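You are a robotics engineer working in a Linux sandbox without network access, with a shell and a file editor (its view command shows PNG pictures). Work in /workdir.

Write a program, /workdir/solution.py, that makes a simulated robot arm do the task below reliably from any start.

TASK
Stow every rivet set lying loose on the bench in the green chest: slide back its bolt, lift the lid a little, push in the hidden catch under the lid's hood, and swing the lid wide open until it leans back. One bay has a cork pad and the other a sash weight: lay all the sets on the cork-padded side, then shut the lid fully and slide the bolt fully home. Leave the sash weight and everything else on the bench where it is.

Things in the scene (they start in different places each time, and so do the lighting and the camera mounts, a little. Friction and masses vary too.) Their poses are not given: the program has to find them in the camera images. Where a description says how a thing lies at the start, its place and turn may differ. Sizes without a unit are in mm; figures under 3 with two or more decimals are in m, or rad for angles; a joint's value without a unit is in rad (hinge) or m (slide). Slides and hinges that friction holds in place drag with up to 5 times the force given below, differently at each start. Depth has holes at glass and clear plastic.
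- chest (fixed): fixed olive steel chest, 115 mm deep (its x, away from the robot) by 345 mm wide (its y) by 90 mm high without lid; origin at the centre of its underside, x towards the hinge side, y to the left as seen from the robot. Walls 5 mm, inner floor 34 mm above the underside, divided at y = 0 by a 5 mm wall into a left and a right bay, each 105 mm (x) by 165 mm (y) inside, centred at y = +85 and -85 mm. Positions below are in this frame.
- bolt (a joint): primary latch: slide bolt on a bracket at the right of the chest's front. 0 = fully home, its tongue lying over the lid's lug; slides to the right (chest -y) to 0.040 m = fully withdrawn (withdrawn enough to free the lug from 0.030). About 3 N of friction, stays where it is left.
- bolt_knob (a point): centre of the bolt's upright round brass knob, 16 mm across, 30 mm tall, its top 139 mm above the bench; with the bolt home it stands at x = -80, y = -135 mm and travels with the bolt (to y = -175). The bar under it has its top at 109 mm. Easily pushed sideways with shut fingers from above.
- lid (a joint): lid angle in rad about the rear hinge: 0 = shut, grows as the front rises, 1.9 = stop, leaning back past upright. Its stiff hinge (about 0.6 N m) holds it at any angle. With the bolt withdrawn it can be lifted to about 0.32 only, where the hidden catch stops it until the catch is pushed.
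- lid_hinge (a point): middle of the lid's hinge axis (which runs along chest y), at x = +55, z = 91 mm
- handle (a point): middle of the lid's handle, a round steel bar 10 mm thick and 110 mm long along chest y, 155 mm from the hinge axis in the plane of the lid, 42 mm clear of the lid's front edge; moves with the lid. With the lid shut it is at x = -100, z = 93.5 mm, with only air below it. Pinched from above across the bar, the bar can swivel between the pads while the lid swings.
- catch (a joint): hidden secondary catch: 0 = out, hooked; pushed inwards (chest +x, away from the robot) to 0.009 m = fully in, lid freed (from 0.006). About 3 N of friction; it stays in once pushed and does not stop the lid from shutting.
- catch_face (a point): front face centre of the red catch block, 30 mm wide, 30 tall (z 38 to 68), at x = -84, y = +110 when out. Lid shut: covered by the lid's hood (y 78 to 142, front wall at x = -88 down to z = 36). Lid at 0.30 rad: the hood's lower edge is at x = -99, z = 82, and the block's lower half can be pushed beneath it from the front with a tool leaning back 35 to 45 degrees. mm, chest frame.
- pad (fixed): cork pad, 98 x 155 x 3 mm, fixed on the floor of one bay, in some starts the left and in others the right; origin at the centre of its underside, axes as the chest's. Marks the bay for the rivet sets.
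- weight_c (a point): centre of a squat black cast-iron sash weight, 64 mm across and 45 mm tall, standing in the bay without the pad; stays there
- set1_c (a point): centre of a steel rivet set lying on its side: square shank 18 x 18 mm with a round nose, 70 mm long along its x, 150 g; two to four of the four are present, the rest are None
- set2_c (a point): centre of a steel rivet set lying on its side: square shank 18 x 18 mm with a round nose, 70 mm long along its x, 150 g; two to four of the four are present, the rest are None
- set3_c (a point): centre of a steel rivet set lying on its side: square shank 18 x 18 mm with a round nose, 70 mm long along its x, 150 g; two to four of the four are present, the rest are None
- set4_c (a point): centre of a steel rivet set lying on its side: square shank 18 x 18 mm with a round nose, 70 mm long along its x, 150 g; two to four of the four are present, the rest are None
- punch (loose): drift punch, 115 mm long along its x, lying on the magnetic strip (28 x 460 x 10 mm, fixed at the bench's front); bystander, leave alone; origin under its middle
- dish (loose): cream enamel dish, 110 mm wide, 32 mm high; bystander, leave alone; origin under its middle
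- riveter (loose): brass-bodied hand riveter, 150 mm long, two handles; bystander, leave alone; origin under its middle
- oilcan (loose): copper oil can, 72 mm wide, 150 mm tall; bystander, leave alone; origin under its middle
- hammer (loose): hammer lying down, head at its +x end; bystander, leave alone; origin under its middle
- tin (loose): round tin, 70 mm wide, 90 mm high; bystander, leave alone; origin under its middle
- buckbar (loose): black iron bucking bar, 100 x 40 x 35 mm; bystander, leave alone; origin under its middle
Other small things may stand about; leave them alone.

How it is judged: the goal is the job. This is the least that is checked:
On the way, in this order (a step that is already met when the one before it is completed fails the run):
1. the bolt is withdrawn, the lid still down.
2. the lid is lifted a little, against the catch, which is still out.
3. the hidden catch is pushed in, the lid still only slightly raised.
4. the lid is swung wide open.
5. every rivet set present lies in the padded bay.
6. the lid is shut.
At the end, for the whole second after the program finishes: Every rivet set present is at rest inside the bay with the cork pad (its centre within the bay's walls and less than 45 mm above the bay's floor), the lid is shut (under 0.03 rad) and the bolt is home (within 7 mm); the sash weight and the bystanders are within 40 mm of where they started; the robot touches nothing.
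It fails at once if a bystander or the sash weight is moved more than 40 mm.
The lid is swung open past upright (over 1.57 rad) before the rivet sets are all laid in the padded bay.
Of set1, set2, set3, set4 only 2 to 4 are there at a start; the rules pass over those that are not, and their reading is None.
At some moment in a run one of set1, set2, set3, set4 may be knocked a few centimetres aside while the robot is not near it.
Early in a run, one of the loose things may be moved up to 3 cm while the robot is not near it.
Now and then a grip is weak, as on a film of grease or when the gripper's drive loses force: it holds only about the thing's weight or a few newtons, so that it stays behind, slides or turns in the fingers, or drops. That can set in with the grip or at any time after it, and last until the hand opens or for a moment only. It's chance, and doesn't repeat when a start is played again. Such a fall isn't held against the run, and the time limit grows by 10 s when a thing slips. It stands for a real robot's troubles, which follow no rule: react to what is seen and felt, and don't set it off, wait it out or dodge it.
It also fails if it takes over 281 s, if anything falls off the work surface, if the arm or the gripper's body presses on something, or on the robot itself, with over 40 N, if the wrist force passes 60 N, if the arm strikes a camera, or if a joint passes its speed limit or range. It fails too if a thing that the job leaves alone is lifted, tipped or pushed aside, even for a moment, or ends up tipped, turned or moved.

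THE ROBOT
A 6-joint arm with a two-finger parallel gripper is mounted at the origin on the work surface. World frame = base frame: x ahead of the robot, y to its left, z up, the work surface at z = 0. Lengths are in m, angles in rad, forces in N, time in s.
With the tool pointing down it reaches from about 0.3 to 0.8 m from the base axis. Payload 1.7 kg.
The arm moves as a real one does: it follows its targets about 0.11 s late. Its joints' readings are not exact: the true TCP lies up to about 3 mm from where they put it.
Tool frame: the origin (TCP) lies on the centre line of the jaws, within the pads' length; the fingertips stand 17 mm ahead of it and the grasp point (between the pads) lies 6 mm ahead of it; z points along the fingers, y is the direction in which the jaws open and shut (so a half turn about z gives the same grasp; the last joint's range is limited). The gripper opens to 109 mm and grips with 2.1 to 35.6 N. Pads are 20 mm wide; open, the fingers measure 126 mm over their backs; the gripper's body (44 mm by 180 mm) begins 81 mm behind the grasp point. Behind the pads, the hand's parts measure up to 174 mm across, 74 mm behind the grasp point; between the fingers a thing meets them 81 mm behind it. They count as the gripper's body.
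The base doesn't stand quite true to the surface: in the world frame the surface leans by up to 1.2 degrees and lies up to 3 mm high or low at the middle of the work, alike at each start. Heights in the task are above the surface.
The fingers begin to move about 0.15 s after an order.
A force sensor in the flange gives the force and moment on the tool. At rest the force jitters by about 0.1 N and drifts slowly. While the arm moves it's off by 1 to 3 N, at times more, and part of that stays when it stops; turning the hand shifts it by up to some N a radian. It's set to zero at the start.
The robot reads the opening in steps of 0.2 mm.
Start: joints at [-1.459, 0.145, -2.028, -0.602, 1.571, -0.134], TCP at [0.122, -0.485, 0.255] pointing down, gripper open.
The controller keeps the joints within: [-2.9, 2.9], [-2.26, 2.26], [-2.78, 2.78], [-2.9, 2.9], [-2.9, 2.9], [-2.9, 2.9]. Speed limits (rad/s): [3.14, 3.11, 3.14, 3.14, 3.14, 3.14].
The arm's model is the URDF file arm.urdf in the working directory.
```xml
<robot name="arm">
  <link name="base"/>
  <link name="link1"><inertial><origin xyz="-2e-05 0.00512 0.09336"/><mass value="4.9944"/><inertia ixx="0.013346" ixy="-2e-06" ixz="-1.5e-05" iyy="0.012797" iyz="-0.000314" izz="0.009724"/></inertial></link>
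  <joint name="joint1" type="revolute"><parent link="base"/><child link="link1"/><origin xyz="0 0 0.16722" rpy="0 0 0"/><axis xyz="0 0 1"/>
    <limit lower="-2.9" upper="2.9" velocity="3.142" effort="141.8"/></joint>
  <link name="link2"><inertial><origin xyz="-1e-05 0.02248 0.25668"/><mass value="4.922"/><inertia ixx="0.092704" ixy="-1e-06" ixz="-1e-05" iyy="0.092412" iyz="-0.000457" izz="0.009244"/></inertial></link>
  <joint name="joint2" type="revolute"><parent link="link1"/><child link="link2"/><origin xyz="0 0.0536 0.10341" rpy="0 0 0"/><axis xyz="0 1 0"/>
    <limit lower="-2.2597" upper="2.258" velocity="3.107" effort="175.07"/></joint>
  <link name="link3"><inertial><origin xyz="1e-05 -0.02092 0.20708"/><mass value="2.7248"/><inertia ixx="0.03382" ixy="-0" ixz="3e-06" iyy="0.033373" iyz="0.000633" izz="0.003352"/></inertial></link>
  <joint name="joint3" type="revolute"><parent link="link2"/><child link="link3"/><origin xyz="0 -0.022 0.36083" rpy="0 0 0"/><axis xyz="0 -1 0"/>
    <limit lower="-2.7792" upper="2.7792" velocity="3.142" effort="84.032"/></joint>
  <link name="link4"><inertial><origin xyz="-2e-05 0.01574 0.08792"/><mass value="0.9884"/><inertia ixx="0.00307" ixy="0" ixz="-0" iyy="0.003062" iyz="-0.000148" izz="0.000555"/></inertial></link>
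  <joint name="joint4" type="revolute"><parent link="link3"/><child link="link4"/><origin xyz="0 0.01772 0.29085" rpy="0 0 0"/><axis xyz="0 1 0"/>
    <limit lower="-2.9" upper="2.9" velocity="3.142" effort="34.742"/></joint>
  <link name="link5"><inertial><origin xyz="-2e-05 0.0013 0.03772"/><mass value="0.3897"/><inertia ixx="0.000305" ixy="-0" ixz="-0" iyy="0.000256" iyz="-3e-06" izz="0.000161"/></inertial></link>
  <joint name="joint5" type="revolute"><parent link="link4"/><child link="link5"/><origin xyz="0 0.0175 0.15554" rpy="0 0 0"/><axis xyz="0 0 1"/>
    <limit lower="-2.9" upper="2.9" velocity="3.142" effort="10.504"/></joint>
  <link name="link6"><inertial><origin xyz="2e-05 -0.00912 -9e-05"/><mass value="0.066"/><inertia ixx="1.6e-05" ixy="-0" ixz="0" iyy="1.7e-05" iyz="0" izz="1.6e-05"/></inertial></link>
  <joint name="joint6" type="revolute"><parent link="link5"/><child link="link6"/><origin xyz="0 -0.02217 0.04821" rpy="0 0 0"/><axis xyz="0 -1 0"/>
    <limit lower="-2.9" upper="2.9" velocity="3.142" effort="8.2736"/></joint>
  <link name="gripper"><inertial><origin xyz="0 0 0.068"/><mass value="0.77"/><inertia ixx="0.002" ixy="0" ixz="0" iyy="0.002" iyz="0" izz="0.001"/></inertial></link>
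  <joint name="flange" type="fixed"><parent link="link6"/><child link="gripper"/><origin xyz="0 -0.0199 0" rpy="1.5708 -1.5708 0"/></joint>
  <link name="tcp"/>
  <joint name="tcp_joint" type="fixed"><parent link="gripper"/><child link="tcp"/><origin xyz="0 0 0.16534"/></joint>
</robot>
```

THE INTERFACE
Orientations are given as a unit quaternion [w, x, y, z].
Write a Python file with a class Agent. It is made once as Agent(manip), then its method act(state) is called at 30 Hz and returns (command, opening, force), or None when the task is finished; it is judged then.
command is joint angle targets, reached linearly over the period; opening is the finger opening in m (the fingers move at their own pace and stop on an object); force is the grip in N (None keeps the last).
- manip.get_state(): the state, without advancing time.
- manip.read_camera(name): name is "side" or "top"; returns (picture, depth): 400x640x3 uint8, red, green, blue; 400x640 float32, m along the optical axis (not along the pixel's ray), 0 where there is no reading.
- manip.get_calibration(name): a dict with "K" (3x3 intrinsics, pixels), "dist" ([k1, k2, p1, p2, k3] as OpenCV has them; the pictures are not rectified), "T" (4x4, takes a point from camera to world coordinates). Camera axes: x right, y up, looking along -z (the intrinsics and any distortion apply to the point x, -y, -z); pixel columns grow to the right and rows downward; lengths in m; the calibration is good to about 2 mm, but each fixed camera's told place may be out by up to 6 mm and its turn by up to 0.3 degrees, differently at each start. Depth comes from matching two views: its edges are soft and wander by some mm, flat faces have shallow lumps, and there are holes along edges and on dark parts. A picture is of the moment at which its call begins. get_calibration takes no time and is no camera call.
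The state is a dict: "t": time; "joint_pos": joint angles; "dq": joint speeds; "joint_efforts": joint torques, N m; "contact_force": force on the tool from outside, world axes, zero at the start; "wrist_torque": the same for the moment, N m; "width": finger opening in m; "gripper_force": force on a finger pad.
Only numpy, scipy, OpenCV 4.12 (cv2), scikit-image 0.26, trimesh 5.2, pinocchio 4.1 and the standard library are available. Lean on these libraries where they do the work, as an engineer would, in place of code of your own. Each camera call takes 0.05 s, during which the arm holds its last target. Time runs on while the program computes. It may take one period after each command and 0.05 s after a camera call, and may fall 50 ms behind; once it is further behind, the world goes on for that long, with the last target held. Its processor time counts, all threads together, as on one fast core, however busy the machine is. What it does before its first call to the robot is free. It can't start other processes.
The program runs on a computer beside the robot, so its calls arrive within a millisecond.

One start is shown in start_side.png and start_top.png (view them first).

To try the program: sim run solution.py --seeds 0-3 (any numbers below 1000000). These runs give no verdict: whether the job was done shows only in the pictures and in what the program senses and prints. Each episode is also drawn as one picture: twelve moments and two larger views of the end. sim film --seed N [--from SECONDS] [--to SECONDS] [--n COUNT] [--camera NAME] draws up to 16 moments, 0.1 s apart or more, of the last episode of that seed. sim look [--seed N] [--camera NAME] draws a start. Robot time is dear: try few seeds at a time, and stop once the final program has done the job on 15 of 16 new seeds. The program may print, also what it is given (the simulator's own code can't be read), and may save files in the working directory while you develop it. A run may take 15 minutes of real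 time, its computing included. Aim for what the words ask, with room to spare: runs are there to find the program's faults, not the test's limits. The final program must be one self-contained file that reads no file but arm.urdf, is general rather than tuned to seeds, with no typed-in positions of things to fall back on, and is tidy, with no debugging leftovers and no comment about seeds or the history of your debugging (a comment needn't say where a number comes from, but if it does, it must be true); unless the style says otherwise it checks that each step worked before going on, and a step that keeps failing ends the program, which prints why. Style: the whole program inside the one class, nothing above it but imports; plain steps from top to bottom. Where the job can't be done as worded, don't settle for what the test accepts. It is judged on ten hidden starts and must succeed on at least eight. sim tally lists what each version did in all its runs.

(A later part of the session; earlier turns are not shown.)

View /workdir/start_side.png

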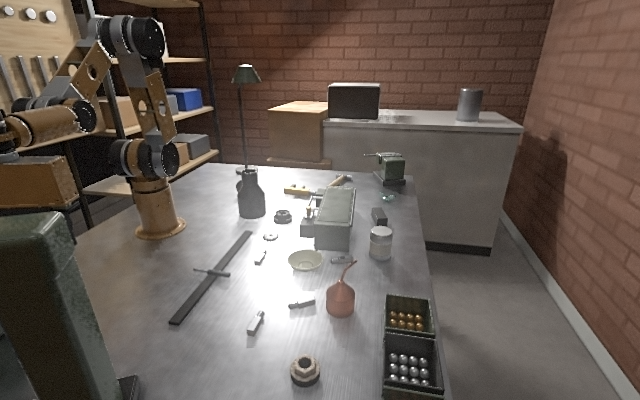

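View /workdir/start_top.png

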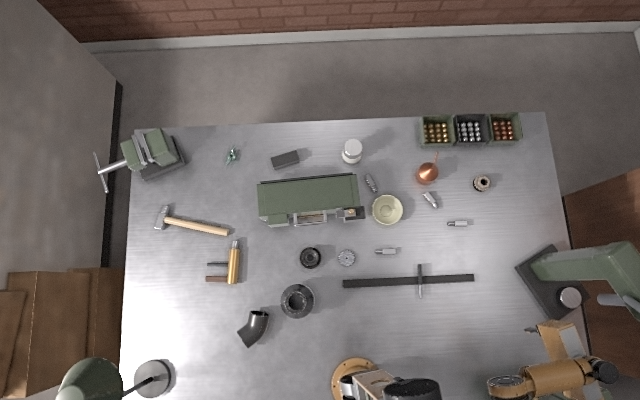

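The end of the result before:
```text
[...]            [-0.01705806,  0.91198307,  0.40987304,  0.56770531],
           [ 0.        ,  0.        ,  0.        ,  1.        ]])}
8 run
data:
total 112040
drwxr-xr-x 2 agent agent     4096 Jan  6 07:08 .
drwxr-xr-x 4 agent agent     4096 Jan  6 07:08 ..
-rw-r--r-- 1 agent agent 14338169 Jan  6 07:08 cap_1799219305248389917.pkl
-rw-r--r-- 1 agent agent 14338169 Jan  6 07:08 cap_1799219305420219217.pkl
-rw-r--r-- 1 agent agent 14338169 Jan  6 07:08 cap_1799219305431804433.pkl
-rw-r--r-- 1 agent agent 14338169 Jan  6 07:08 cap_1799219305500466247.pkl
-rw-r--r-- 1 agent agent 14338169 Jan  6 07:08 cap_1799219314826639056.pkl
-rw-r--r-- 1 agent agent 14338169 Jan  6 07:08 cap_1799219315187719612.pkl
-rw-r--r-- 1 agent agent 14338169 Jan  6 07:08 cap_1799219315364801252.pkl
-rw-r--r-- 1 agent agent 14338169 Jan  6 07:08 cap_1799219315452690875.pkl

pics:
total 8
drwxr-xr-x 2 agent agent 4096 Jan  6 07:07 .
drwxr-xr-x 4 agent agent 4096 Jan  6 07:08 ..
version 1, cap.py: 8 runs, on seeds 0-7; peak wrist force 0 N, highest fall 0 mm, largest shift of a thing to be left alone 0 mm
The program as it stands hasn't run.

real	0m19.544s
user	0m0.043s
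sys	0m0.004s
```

```bash
cd /workdir; cat > viz.py <<'E'
import numpy as np, pickle, glob, cv2
def load():
    ds=[pickle.load(open(f,'rb')) for f in sorted(glob.glob('data/cap_*.pkl'))]
    return ds
def cloud(dep,cal):
    v,u=np.mgrid[:400,:640]
    n=cv2.undistortPoints(np.stack([u,v],-1).reshape(-1,1,2).astype(np.float64),cal['K'],cal['dist']).reshape(400,640,2)
    p=np.stack([n[...,0]*dep,-n[...,1]*dep,-dep],-1)
    return p@cal['T'][:3,:3].T+cal['T'][:3,3]
if __name__=='__main__':
    ds=load()
    for i,d in enumerate(ds):
        print(i,d['top_cal']['T'][:3,3])
        im=np.mean([x[0] for x in d['top']],0).astype(np.uint8);dep=d['top'][0][1]
        P=cloud(dep,d['top_cal'])
        h=cv2.applyColorMap(np.clip((P[...,2]+0.02)/0.15*255,0,255).astype(np.uint8),cv2.COLORMAP_TURBO);h[dep==0]=0
        a=np.vstack([im[100:360,100:560,::-1],h[100:360,100:560]])
        cv2.imwrite(f'pics/t{i}.png',cv2.resize(a,None,fx=3,fy=3,interpolation=cv2.INTER_CUBIC))
        D=np.array([x[1] for x in d['top']]); ok=(D>0).all(0)
        print(np.median(D.std(0)[ok]), np.array([x[0] for x in d['top']]).std(0).mean())
E
python3 viz.py
```

View /workdir/pics/t0.png

```text
0 [0.3197002  0.09336949 1.28582781]
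0.0027997484 1.191861570295859
1 [0.34613737 0.06089547 1.31992304]
0.0027822715 1.2978604785805719
2 [0.3201891  0.07253498 1.30376227]
0.002824686 1.3232510682477177
3 [0.3175098  0.06470105 1.28680341]
0.002746757 1.2563055898239175
4 [0.32327566 0.07214601 1.31714317]
0.0028849335 1.2078792826367766
5 [0.31536595 0.07733834 1.28383839]
0.0027548564 1.4175743539965449
6 [0.30449269 0.07250044 1.29399131]
0.0028053462 1.311501417309261
7 [0.33619032 0.0639853  1.30949492]
0.002894195 1.3040137811919115
```

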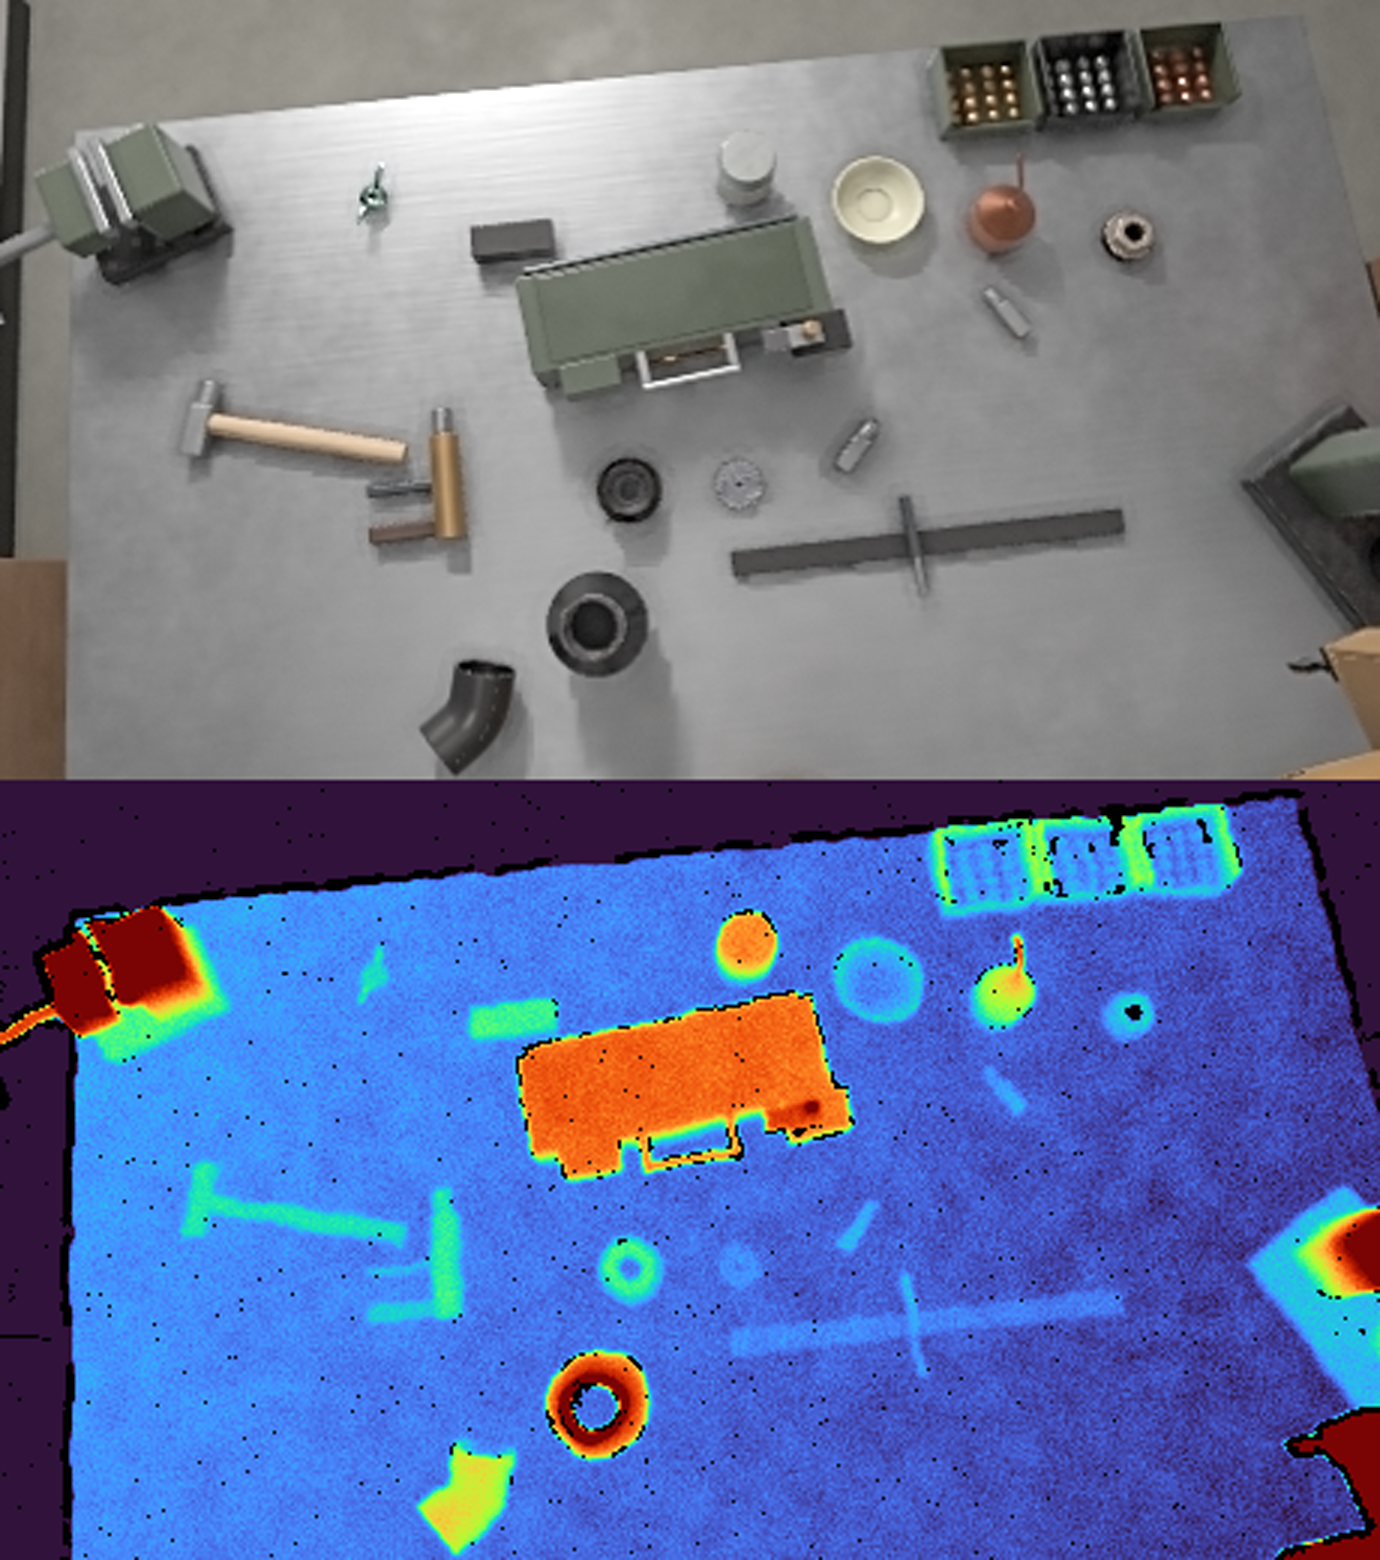

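```bash
cd /workdir; cat > viz2.py <<'E'
from viz import *
ds=load()
def avg(fr):
    D=np.array([x[1] for x in fr]);n=(D>0).sum(0)
    return np.mean([x[0] for x in fr],0).astype(np.uint8),D.sum(0)/np.maximum(n,1)
def plane(P,dep):
    m=(dep>0)&(P[...,0]>0.2)&(P[...,0]<0.85)&(abs(P[...,1])<0.55)&(abs(P[...,2])<0.04)
    Q=P[m];A=np.c_[Q[:,:2],np.ones(len(Q))];k=np.ones(len(Q),bool)
    for th in(.015,.008,.005,.004):
        c=np.linalg.lstsq(A[k],Q[k,2],rcond=None)[0];k=abs(A@c-Q[:,2])<th
    return c,(A@c-Q[:,2])[k].std()
if __name__=='__main__':
  out=[]
  for i,d in enumerate(ds):
    for cam in('side','top'):
        im,dep=avg(d[cam]);P=cloud(dep,d[cam+'_cal']);c,s=plane(P,dep);print(i,cam,c.round(4),(c@[.55,0,1]).round(4),s.round(4))
    cal=d['top_cal']
    X,Y=np.meshgrid(np.arange(0.95,0.1,-0.00125),np.arange(0.55,-0.65,-0.00125),indexing='ij')
    W=np.stack([X,Y,c[0]*X+c[1]*Y+c[2]+0.018],-1).reshape(-1,3)
    pc=(W-cal['T'][:3,3])@cal['T'][:3,:3]*[1,-1,-1]
    uv=cv2.projectPoints(pc,np.zeros(3),np.zeros(3),cal['K'],cal['dist'])[0].reshape(*X.shape,2).astype(np.float32)
    o=cv2.remap(im[...,::-1].copy(),uv[...,0],uv[...,1],cv2.INTER_CUBIC)
    for x in np.arange(.2,.95,.1): cv2.putText(o,'%.1f'%x,(0,int((.95-x)/.00125)),0,.5,(0,0,255))
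    for y in np.arange(-.6,.55,.1): cv2.putText(o,'|%.1f'%y,(int((.55-y)/.00125),670),0,.5,(0,0,255))
    out.append(o)
  for k in range(2): cv2.imwrite(f'pics/o{k}.png',np.vstack([np.hstack(out[4*k:4*k+2]),np.hstack(out[4*k+2:4*k+4])]))
E
python3 viz2.py
```

View /workdir/pics/o0.png

View /workdir/pics/o1.png

```text
0 side [ 0.0068  0.01   -0.0044] -0.0006 0.0013
0 top [ 0.0088  0.0136 -0.0056] -0.0008 0.0016
1 side [ 0.0099  0.0068 -0.0097] -0.0043 0.0012
1 top [0.0074 0.0043 0.001 ] 0.005 0.0017
2 side [ 0.0046  0.013  -0.0029] -0.0004 0.0012
2 top [ 0.0062  0.0085 -0.0001] 0.0033 0.0016
3 side [ 0.0123  0.0122 -0.0039] 0.0028 0.0012
3 top [ 0.009   0.0102 -0.0009] 0.004 0.0016
4 side [ 0.0107  0.0127 -0.0022] 0.0037 0.0013
4 top [ 0.0086  0.0089 -0.0075] -0.0028 0.0017
5 side [ 0.0122  0.0099 -0.0042] 0.0026 0.0012
5 top [ 0.0108  0.0057 -0.0046] 0.0013 0.0016
6 side [ 0.0089  0.0107 -0.0024] 0.0025 0.0013
6 top [ 0.013   0.0076 -0.0085] -0.0013 0.0016
7 side [ 0.0067  0.0122 -0.0045] -0.0008 0.0012
7 top [ 0.0077  0.01   -0.0112] -0.007 0.0017
```

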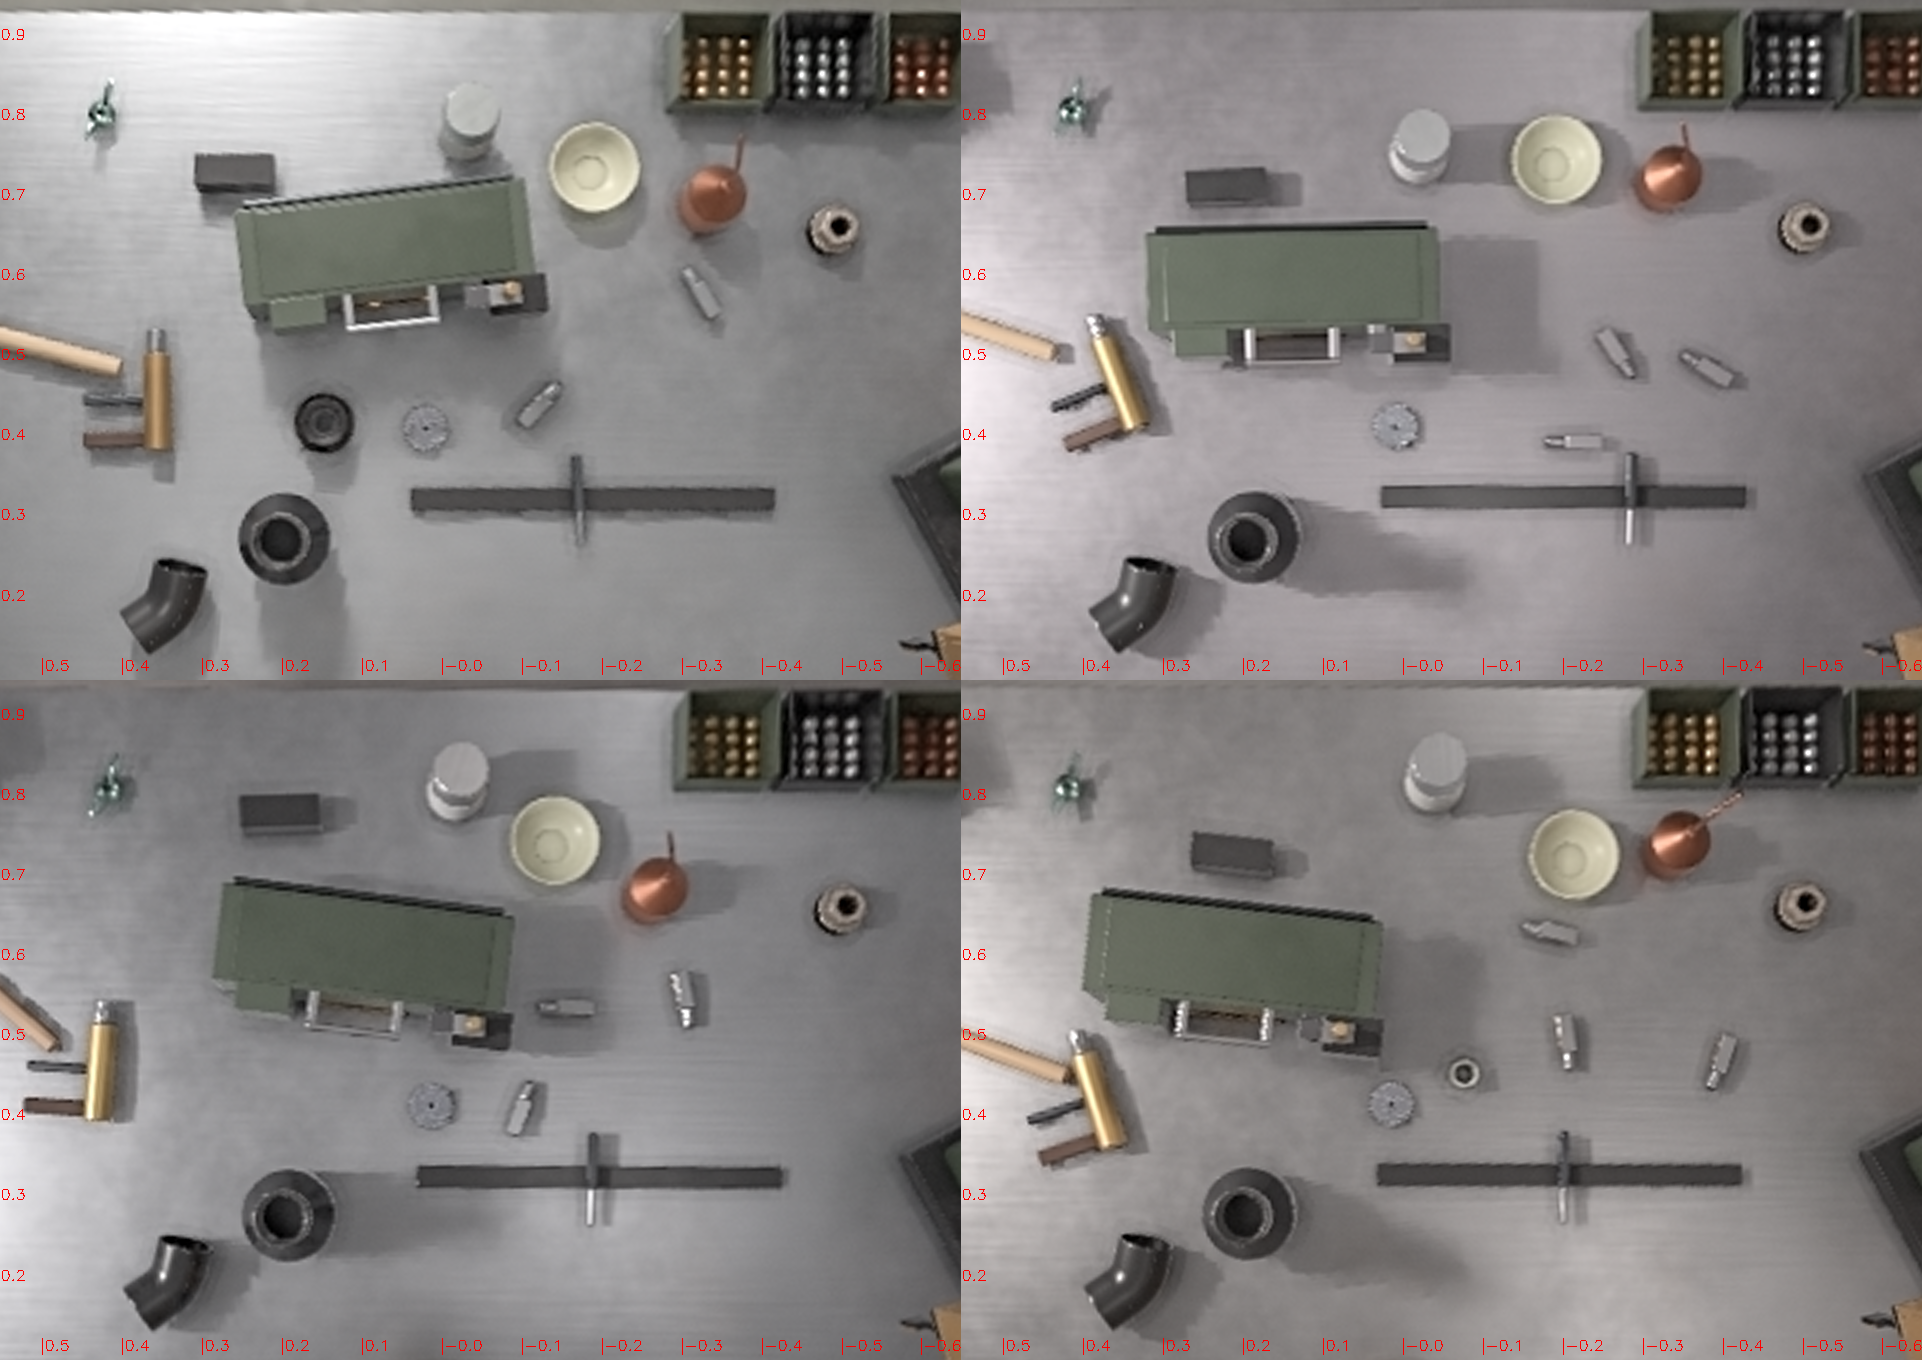

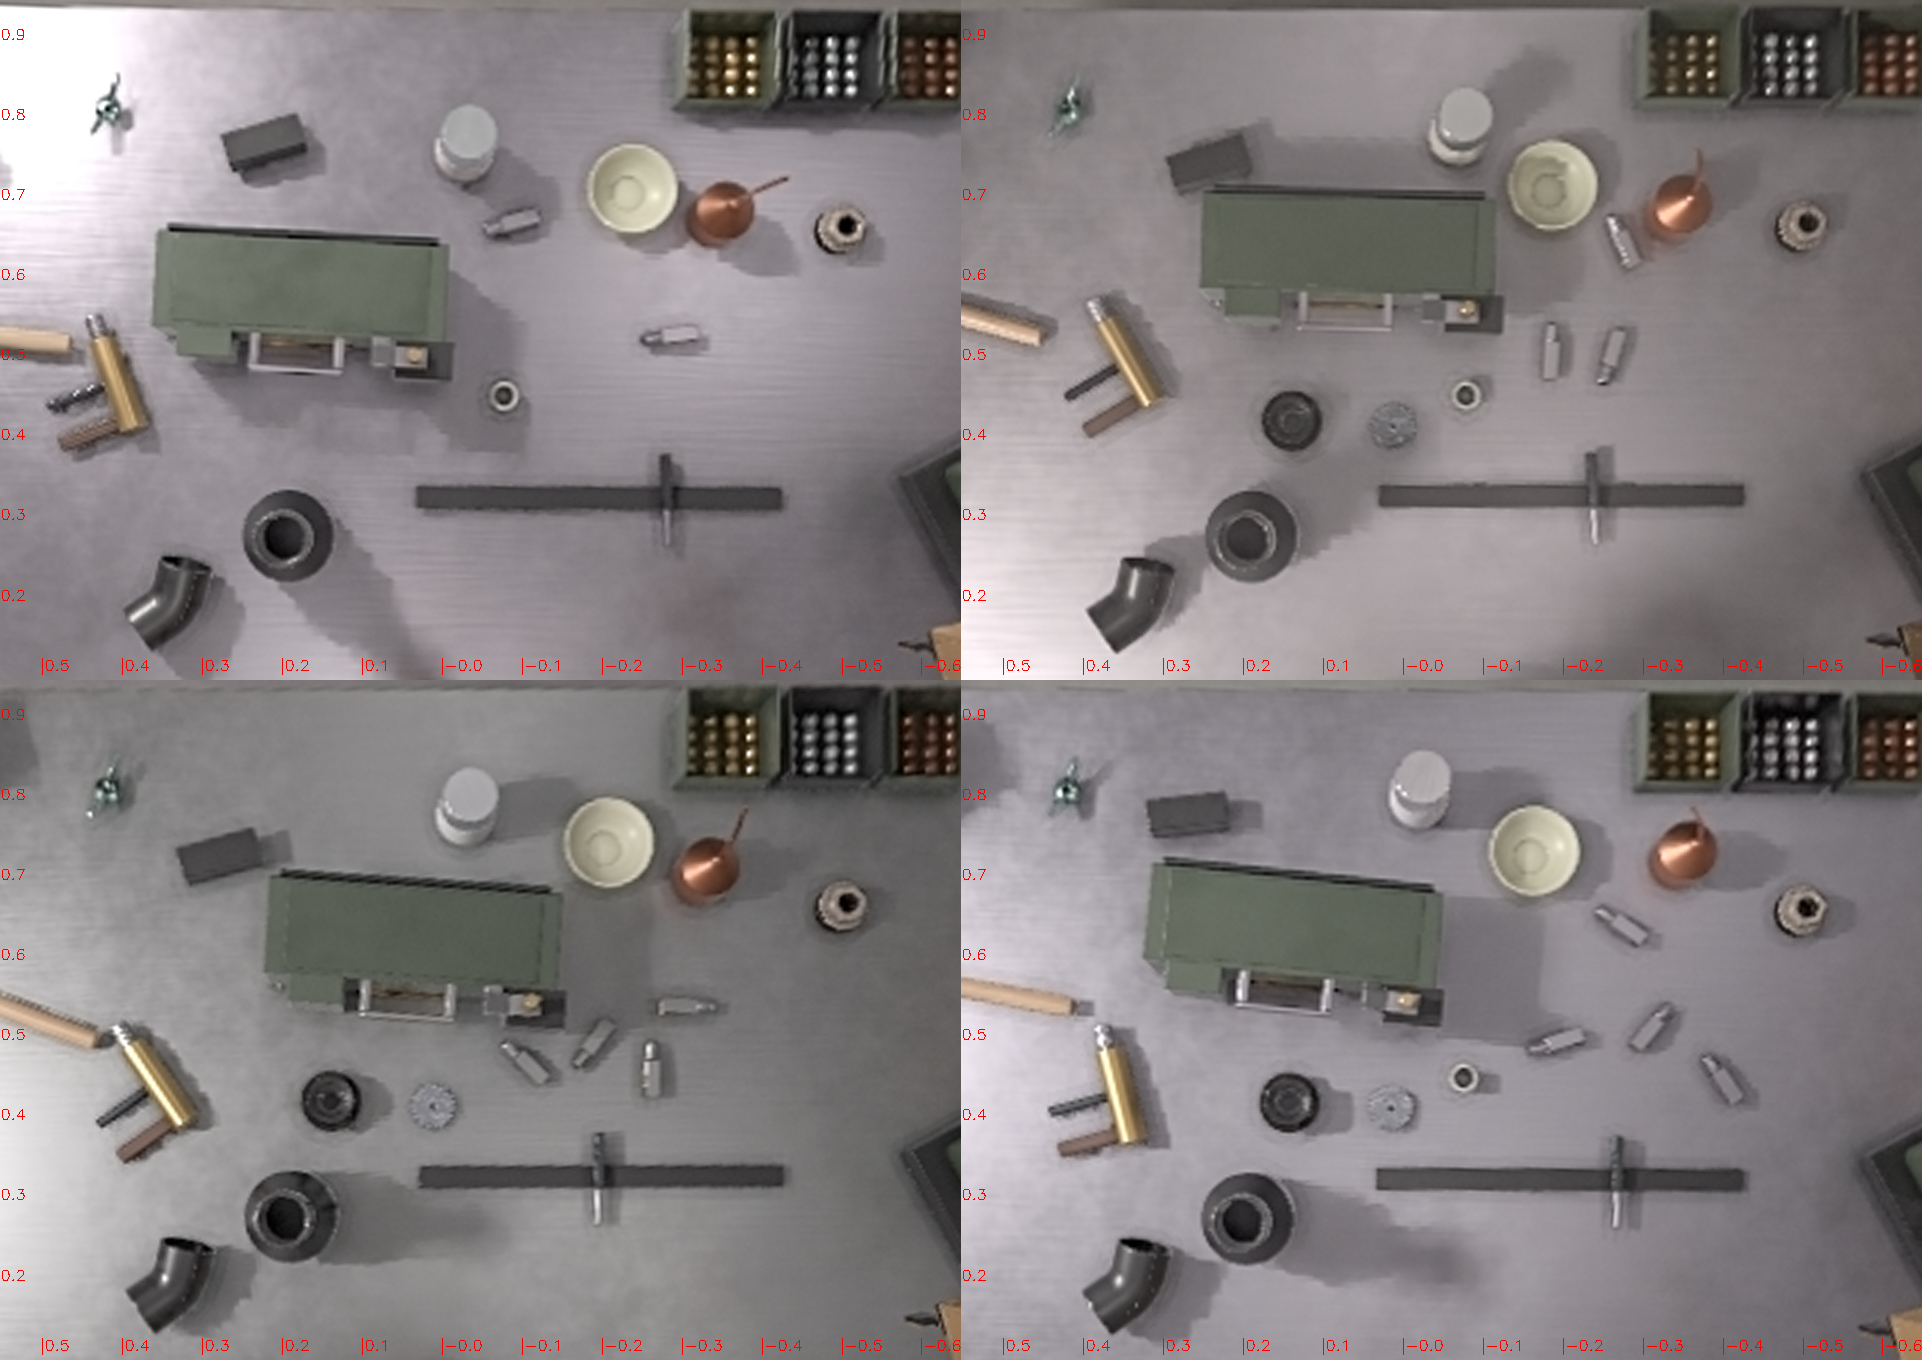

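```bash
cd /workdir; sim look --seed 0 --camera foo; cat > v3.py <<'E'
from viz2 import *
o=[]
for i in (0,3,6):
    d=ds[i]
    im,dep=avg(d['side']);P=cloud(dep,d['side_cal'])
    h=cv2.applyColorMap(np.clip((P[...,2]+0.02)/0.18*255,0,255).astype(np.uint8),cv2.COLORMAP_TURBO);h[dep==0]=0
    o.append(np.hstack([im[150:290,215:395,::-1],h[150:290,215:395]]))
cv2.imwrite('pics/s.png',cv2.resize(np.vstack(o),None,fx=4,fy=4,interpolation=cv2.INTER_CUBIC))
o=[]
for i in range(8):
    d=ds[i];im,dep=avg(d['top']);P=cloud(dep,d['top_cal']);c,_=plane(P,dep)
    H=P[...,2]-P[...,0]*c[0]-P[...,1]*c[1]-c[2]
    m=(dep>0)&(np.hypot(P[...,0]-.27,P[...,1]-.2)<.08);print(np.percentile(H[m],[90,97,99]))
    m=(dep>0)&(H>0.08)&(H<.15)&(P[...,0]>.42)&(P[...,0]<.72)&(P[...,1]>-.2)&(P[...,1]<.42)
    print('lid',np.median(H[m]))
E
python3 v3.py; sim look --seed 0; ls pics
```

View /workdir/pics/s.png

```text
[0.13476956 0.16279103 0.1707129 ]
lid 0.09729524662979545
[0.14072545 0.1652399  0.17155964]
lid 0.09723758399582902
[0.13895388 0.16538336 0.17215231]
lid 0.0971918960619738
[0.13398865 0.16570696 0.17162598]
lid 0.0972463182649079
[0.13411967 0.16363275 0.1707087 ]
lid 0.09710578732261711
[0.14039817 0.16565384 0.17260599]
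lid 0.0973896618273048
[0.13926671 0.16632787 0.17291984]
lid 0.09728830577360706
[0.1421217  0.16537162 0.17189572]
lid 0.09734700421782035
picture: /workdir/pics/look_2.png
look_2.png
o0.png
o1.png
s.png
t0.png
t1.png
t2.png
t3.png
t4.png
t5.png
t6.png
t7.png
refused: cameras: side, top
```

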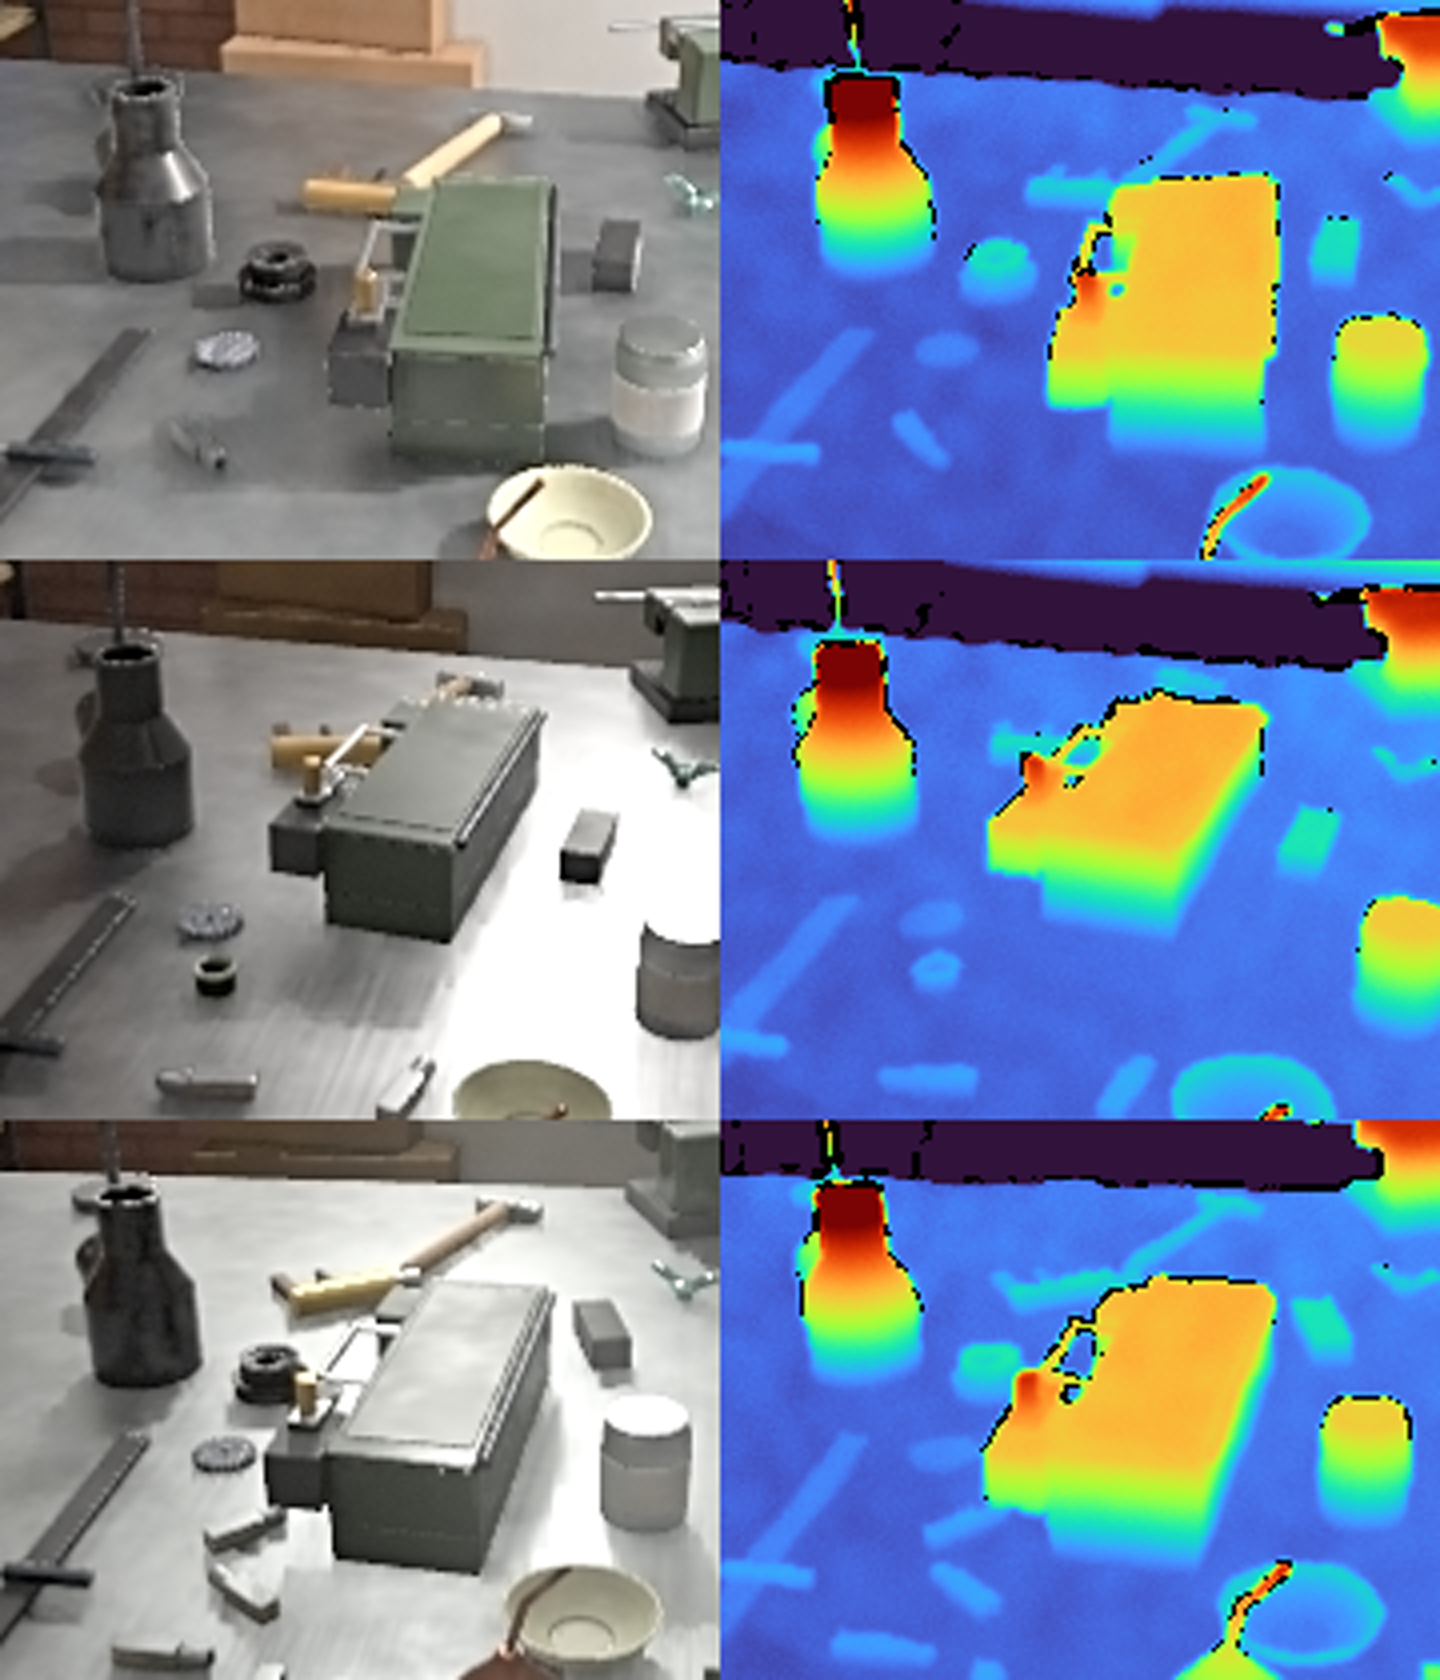

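```bash
cd /workdir; cat > v4.py <<'E'
from viz2 import *
d=ds[0]
img=np.zeros((900,1000),np.float32)-.05
for cam in('top','side'):
    im,dep=avg(d[cam]);P=cloud(dep,d[cam+'_cal'])[dep>0]
    i=((1.1-P[:,0])/.002).astype(int);j=((1-P[:,1])/.002).astype(int);k=(i>=0)&(i<900)&(j>=0)&(j<1000)
    np.maximum.at(img,(i[k],j[k]),P[k,2])
img=cv2.dilate(img,np.ones((3,3)))
o=cv2.applyColorMap(np.clip((img+.05)/.7*255,0,255).astype(np.uint8),cv2.COLORMAP_TURBO)
for x in np.arange(-.5,1,.1): cv2.putText(o,'%.1f'%x,(0,int((1.1-x)/.002)),0,.4,(255,255,255))
for y in np.arange(-.9,1,.1): cv2.putText(o,'|%.1f'%y,(int((1-y)/.002),700),0,.4,(255,255,255))
cv2.imwrite('pics/h.png',o[:720])
E
python3 v4.py
cat > kin.py <<'E'
import numpy as np, pinocchio as pin
M=pin.buildModelFromUrdf('arm.urdf');D=M.createData();F=M.getFrameId('tcp')
def fk(q):
    pin.framesForwardKinematics(M,D,np.array(q,float));return D.oMf[F].homogeneous.copy()
def ik(T,q):
    q=np.array(q,float)
    for _ in range(200):
        C=fk(q);e=np.r_[T[:3,3]-C[:3,3],pin.log3(T[:3,:3]@C[:3,:3].T)]
        if np.linalg.norm(e)<1e-6:break
        J=pin.computeFrameJacobian(M,D,q,F,pin.LOCAL_WORLD_ALIGNED)
        d=J.T@np.linalg.solve(J@J.T+1e-5*np.eye(6),e);q+=d*min(1,.3/abs(d).max())
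    return q
if __name__=='__main__':
    q=[-1.459, 0.145, -2.028, -0.602, 1.571, -0.134];print(fk(q).round(3))
    for i in range(1,7):print(D.oMi[i].translation.round(3))
E
python3 kin.py
```

View /workdir/pics/h.png

```text
[[ 0.243 -0.97   0.     0.122]
 [-0.97  -0.243  0.    -0.485]
 [-0.    -0.    -1.     0.255]
 [ 0.     0.     0.     1.   ]]
[0.    0.    0.167]
[0.053 0.006 0.271]
[ 0.037 -0.048  0.628]
[ 0.082 -0.284  0.463]
[ 0.116 -0.437  0.463]
[ 0.122 -0.485  0.441]
```

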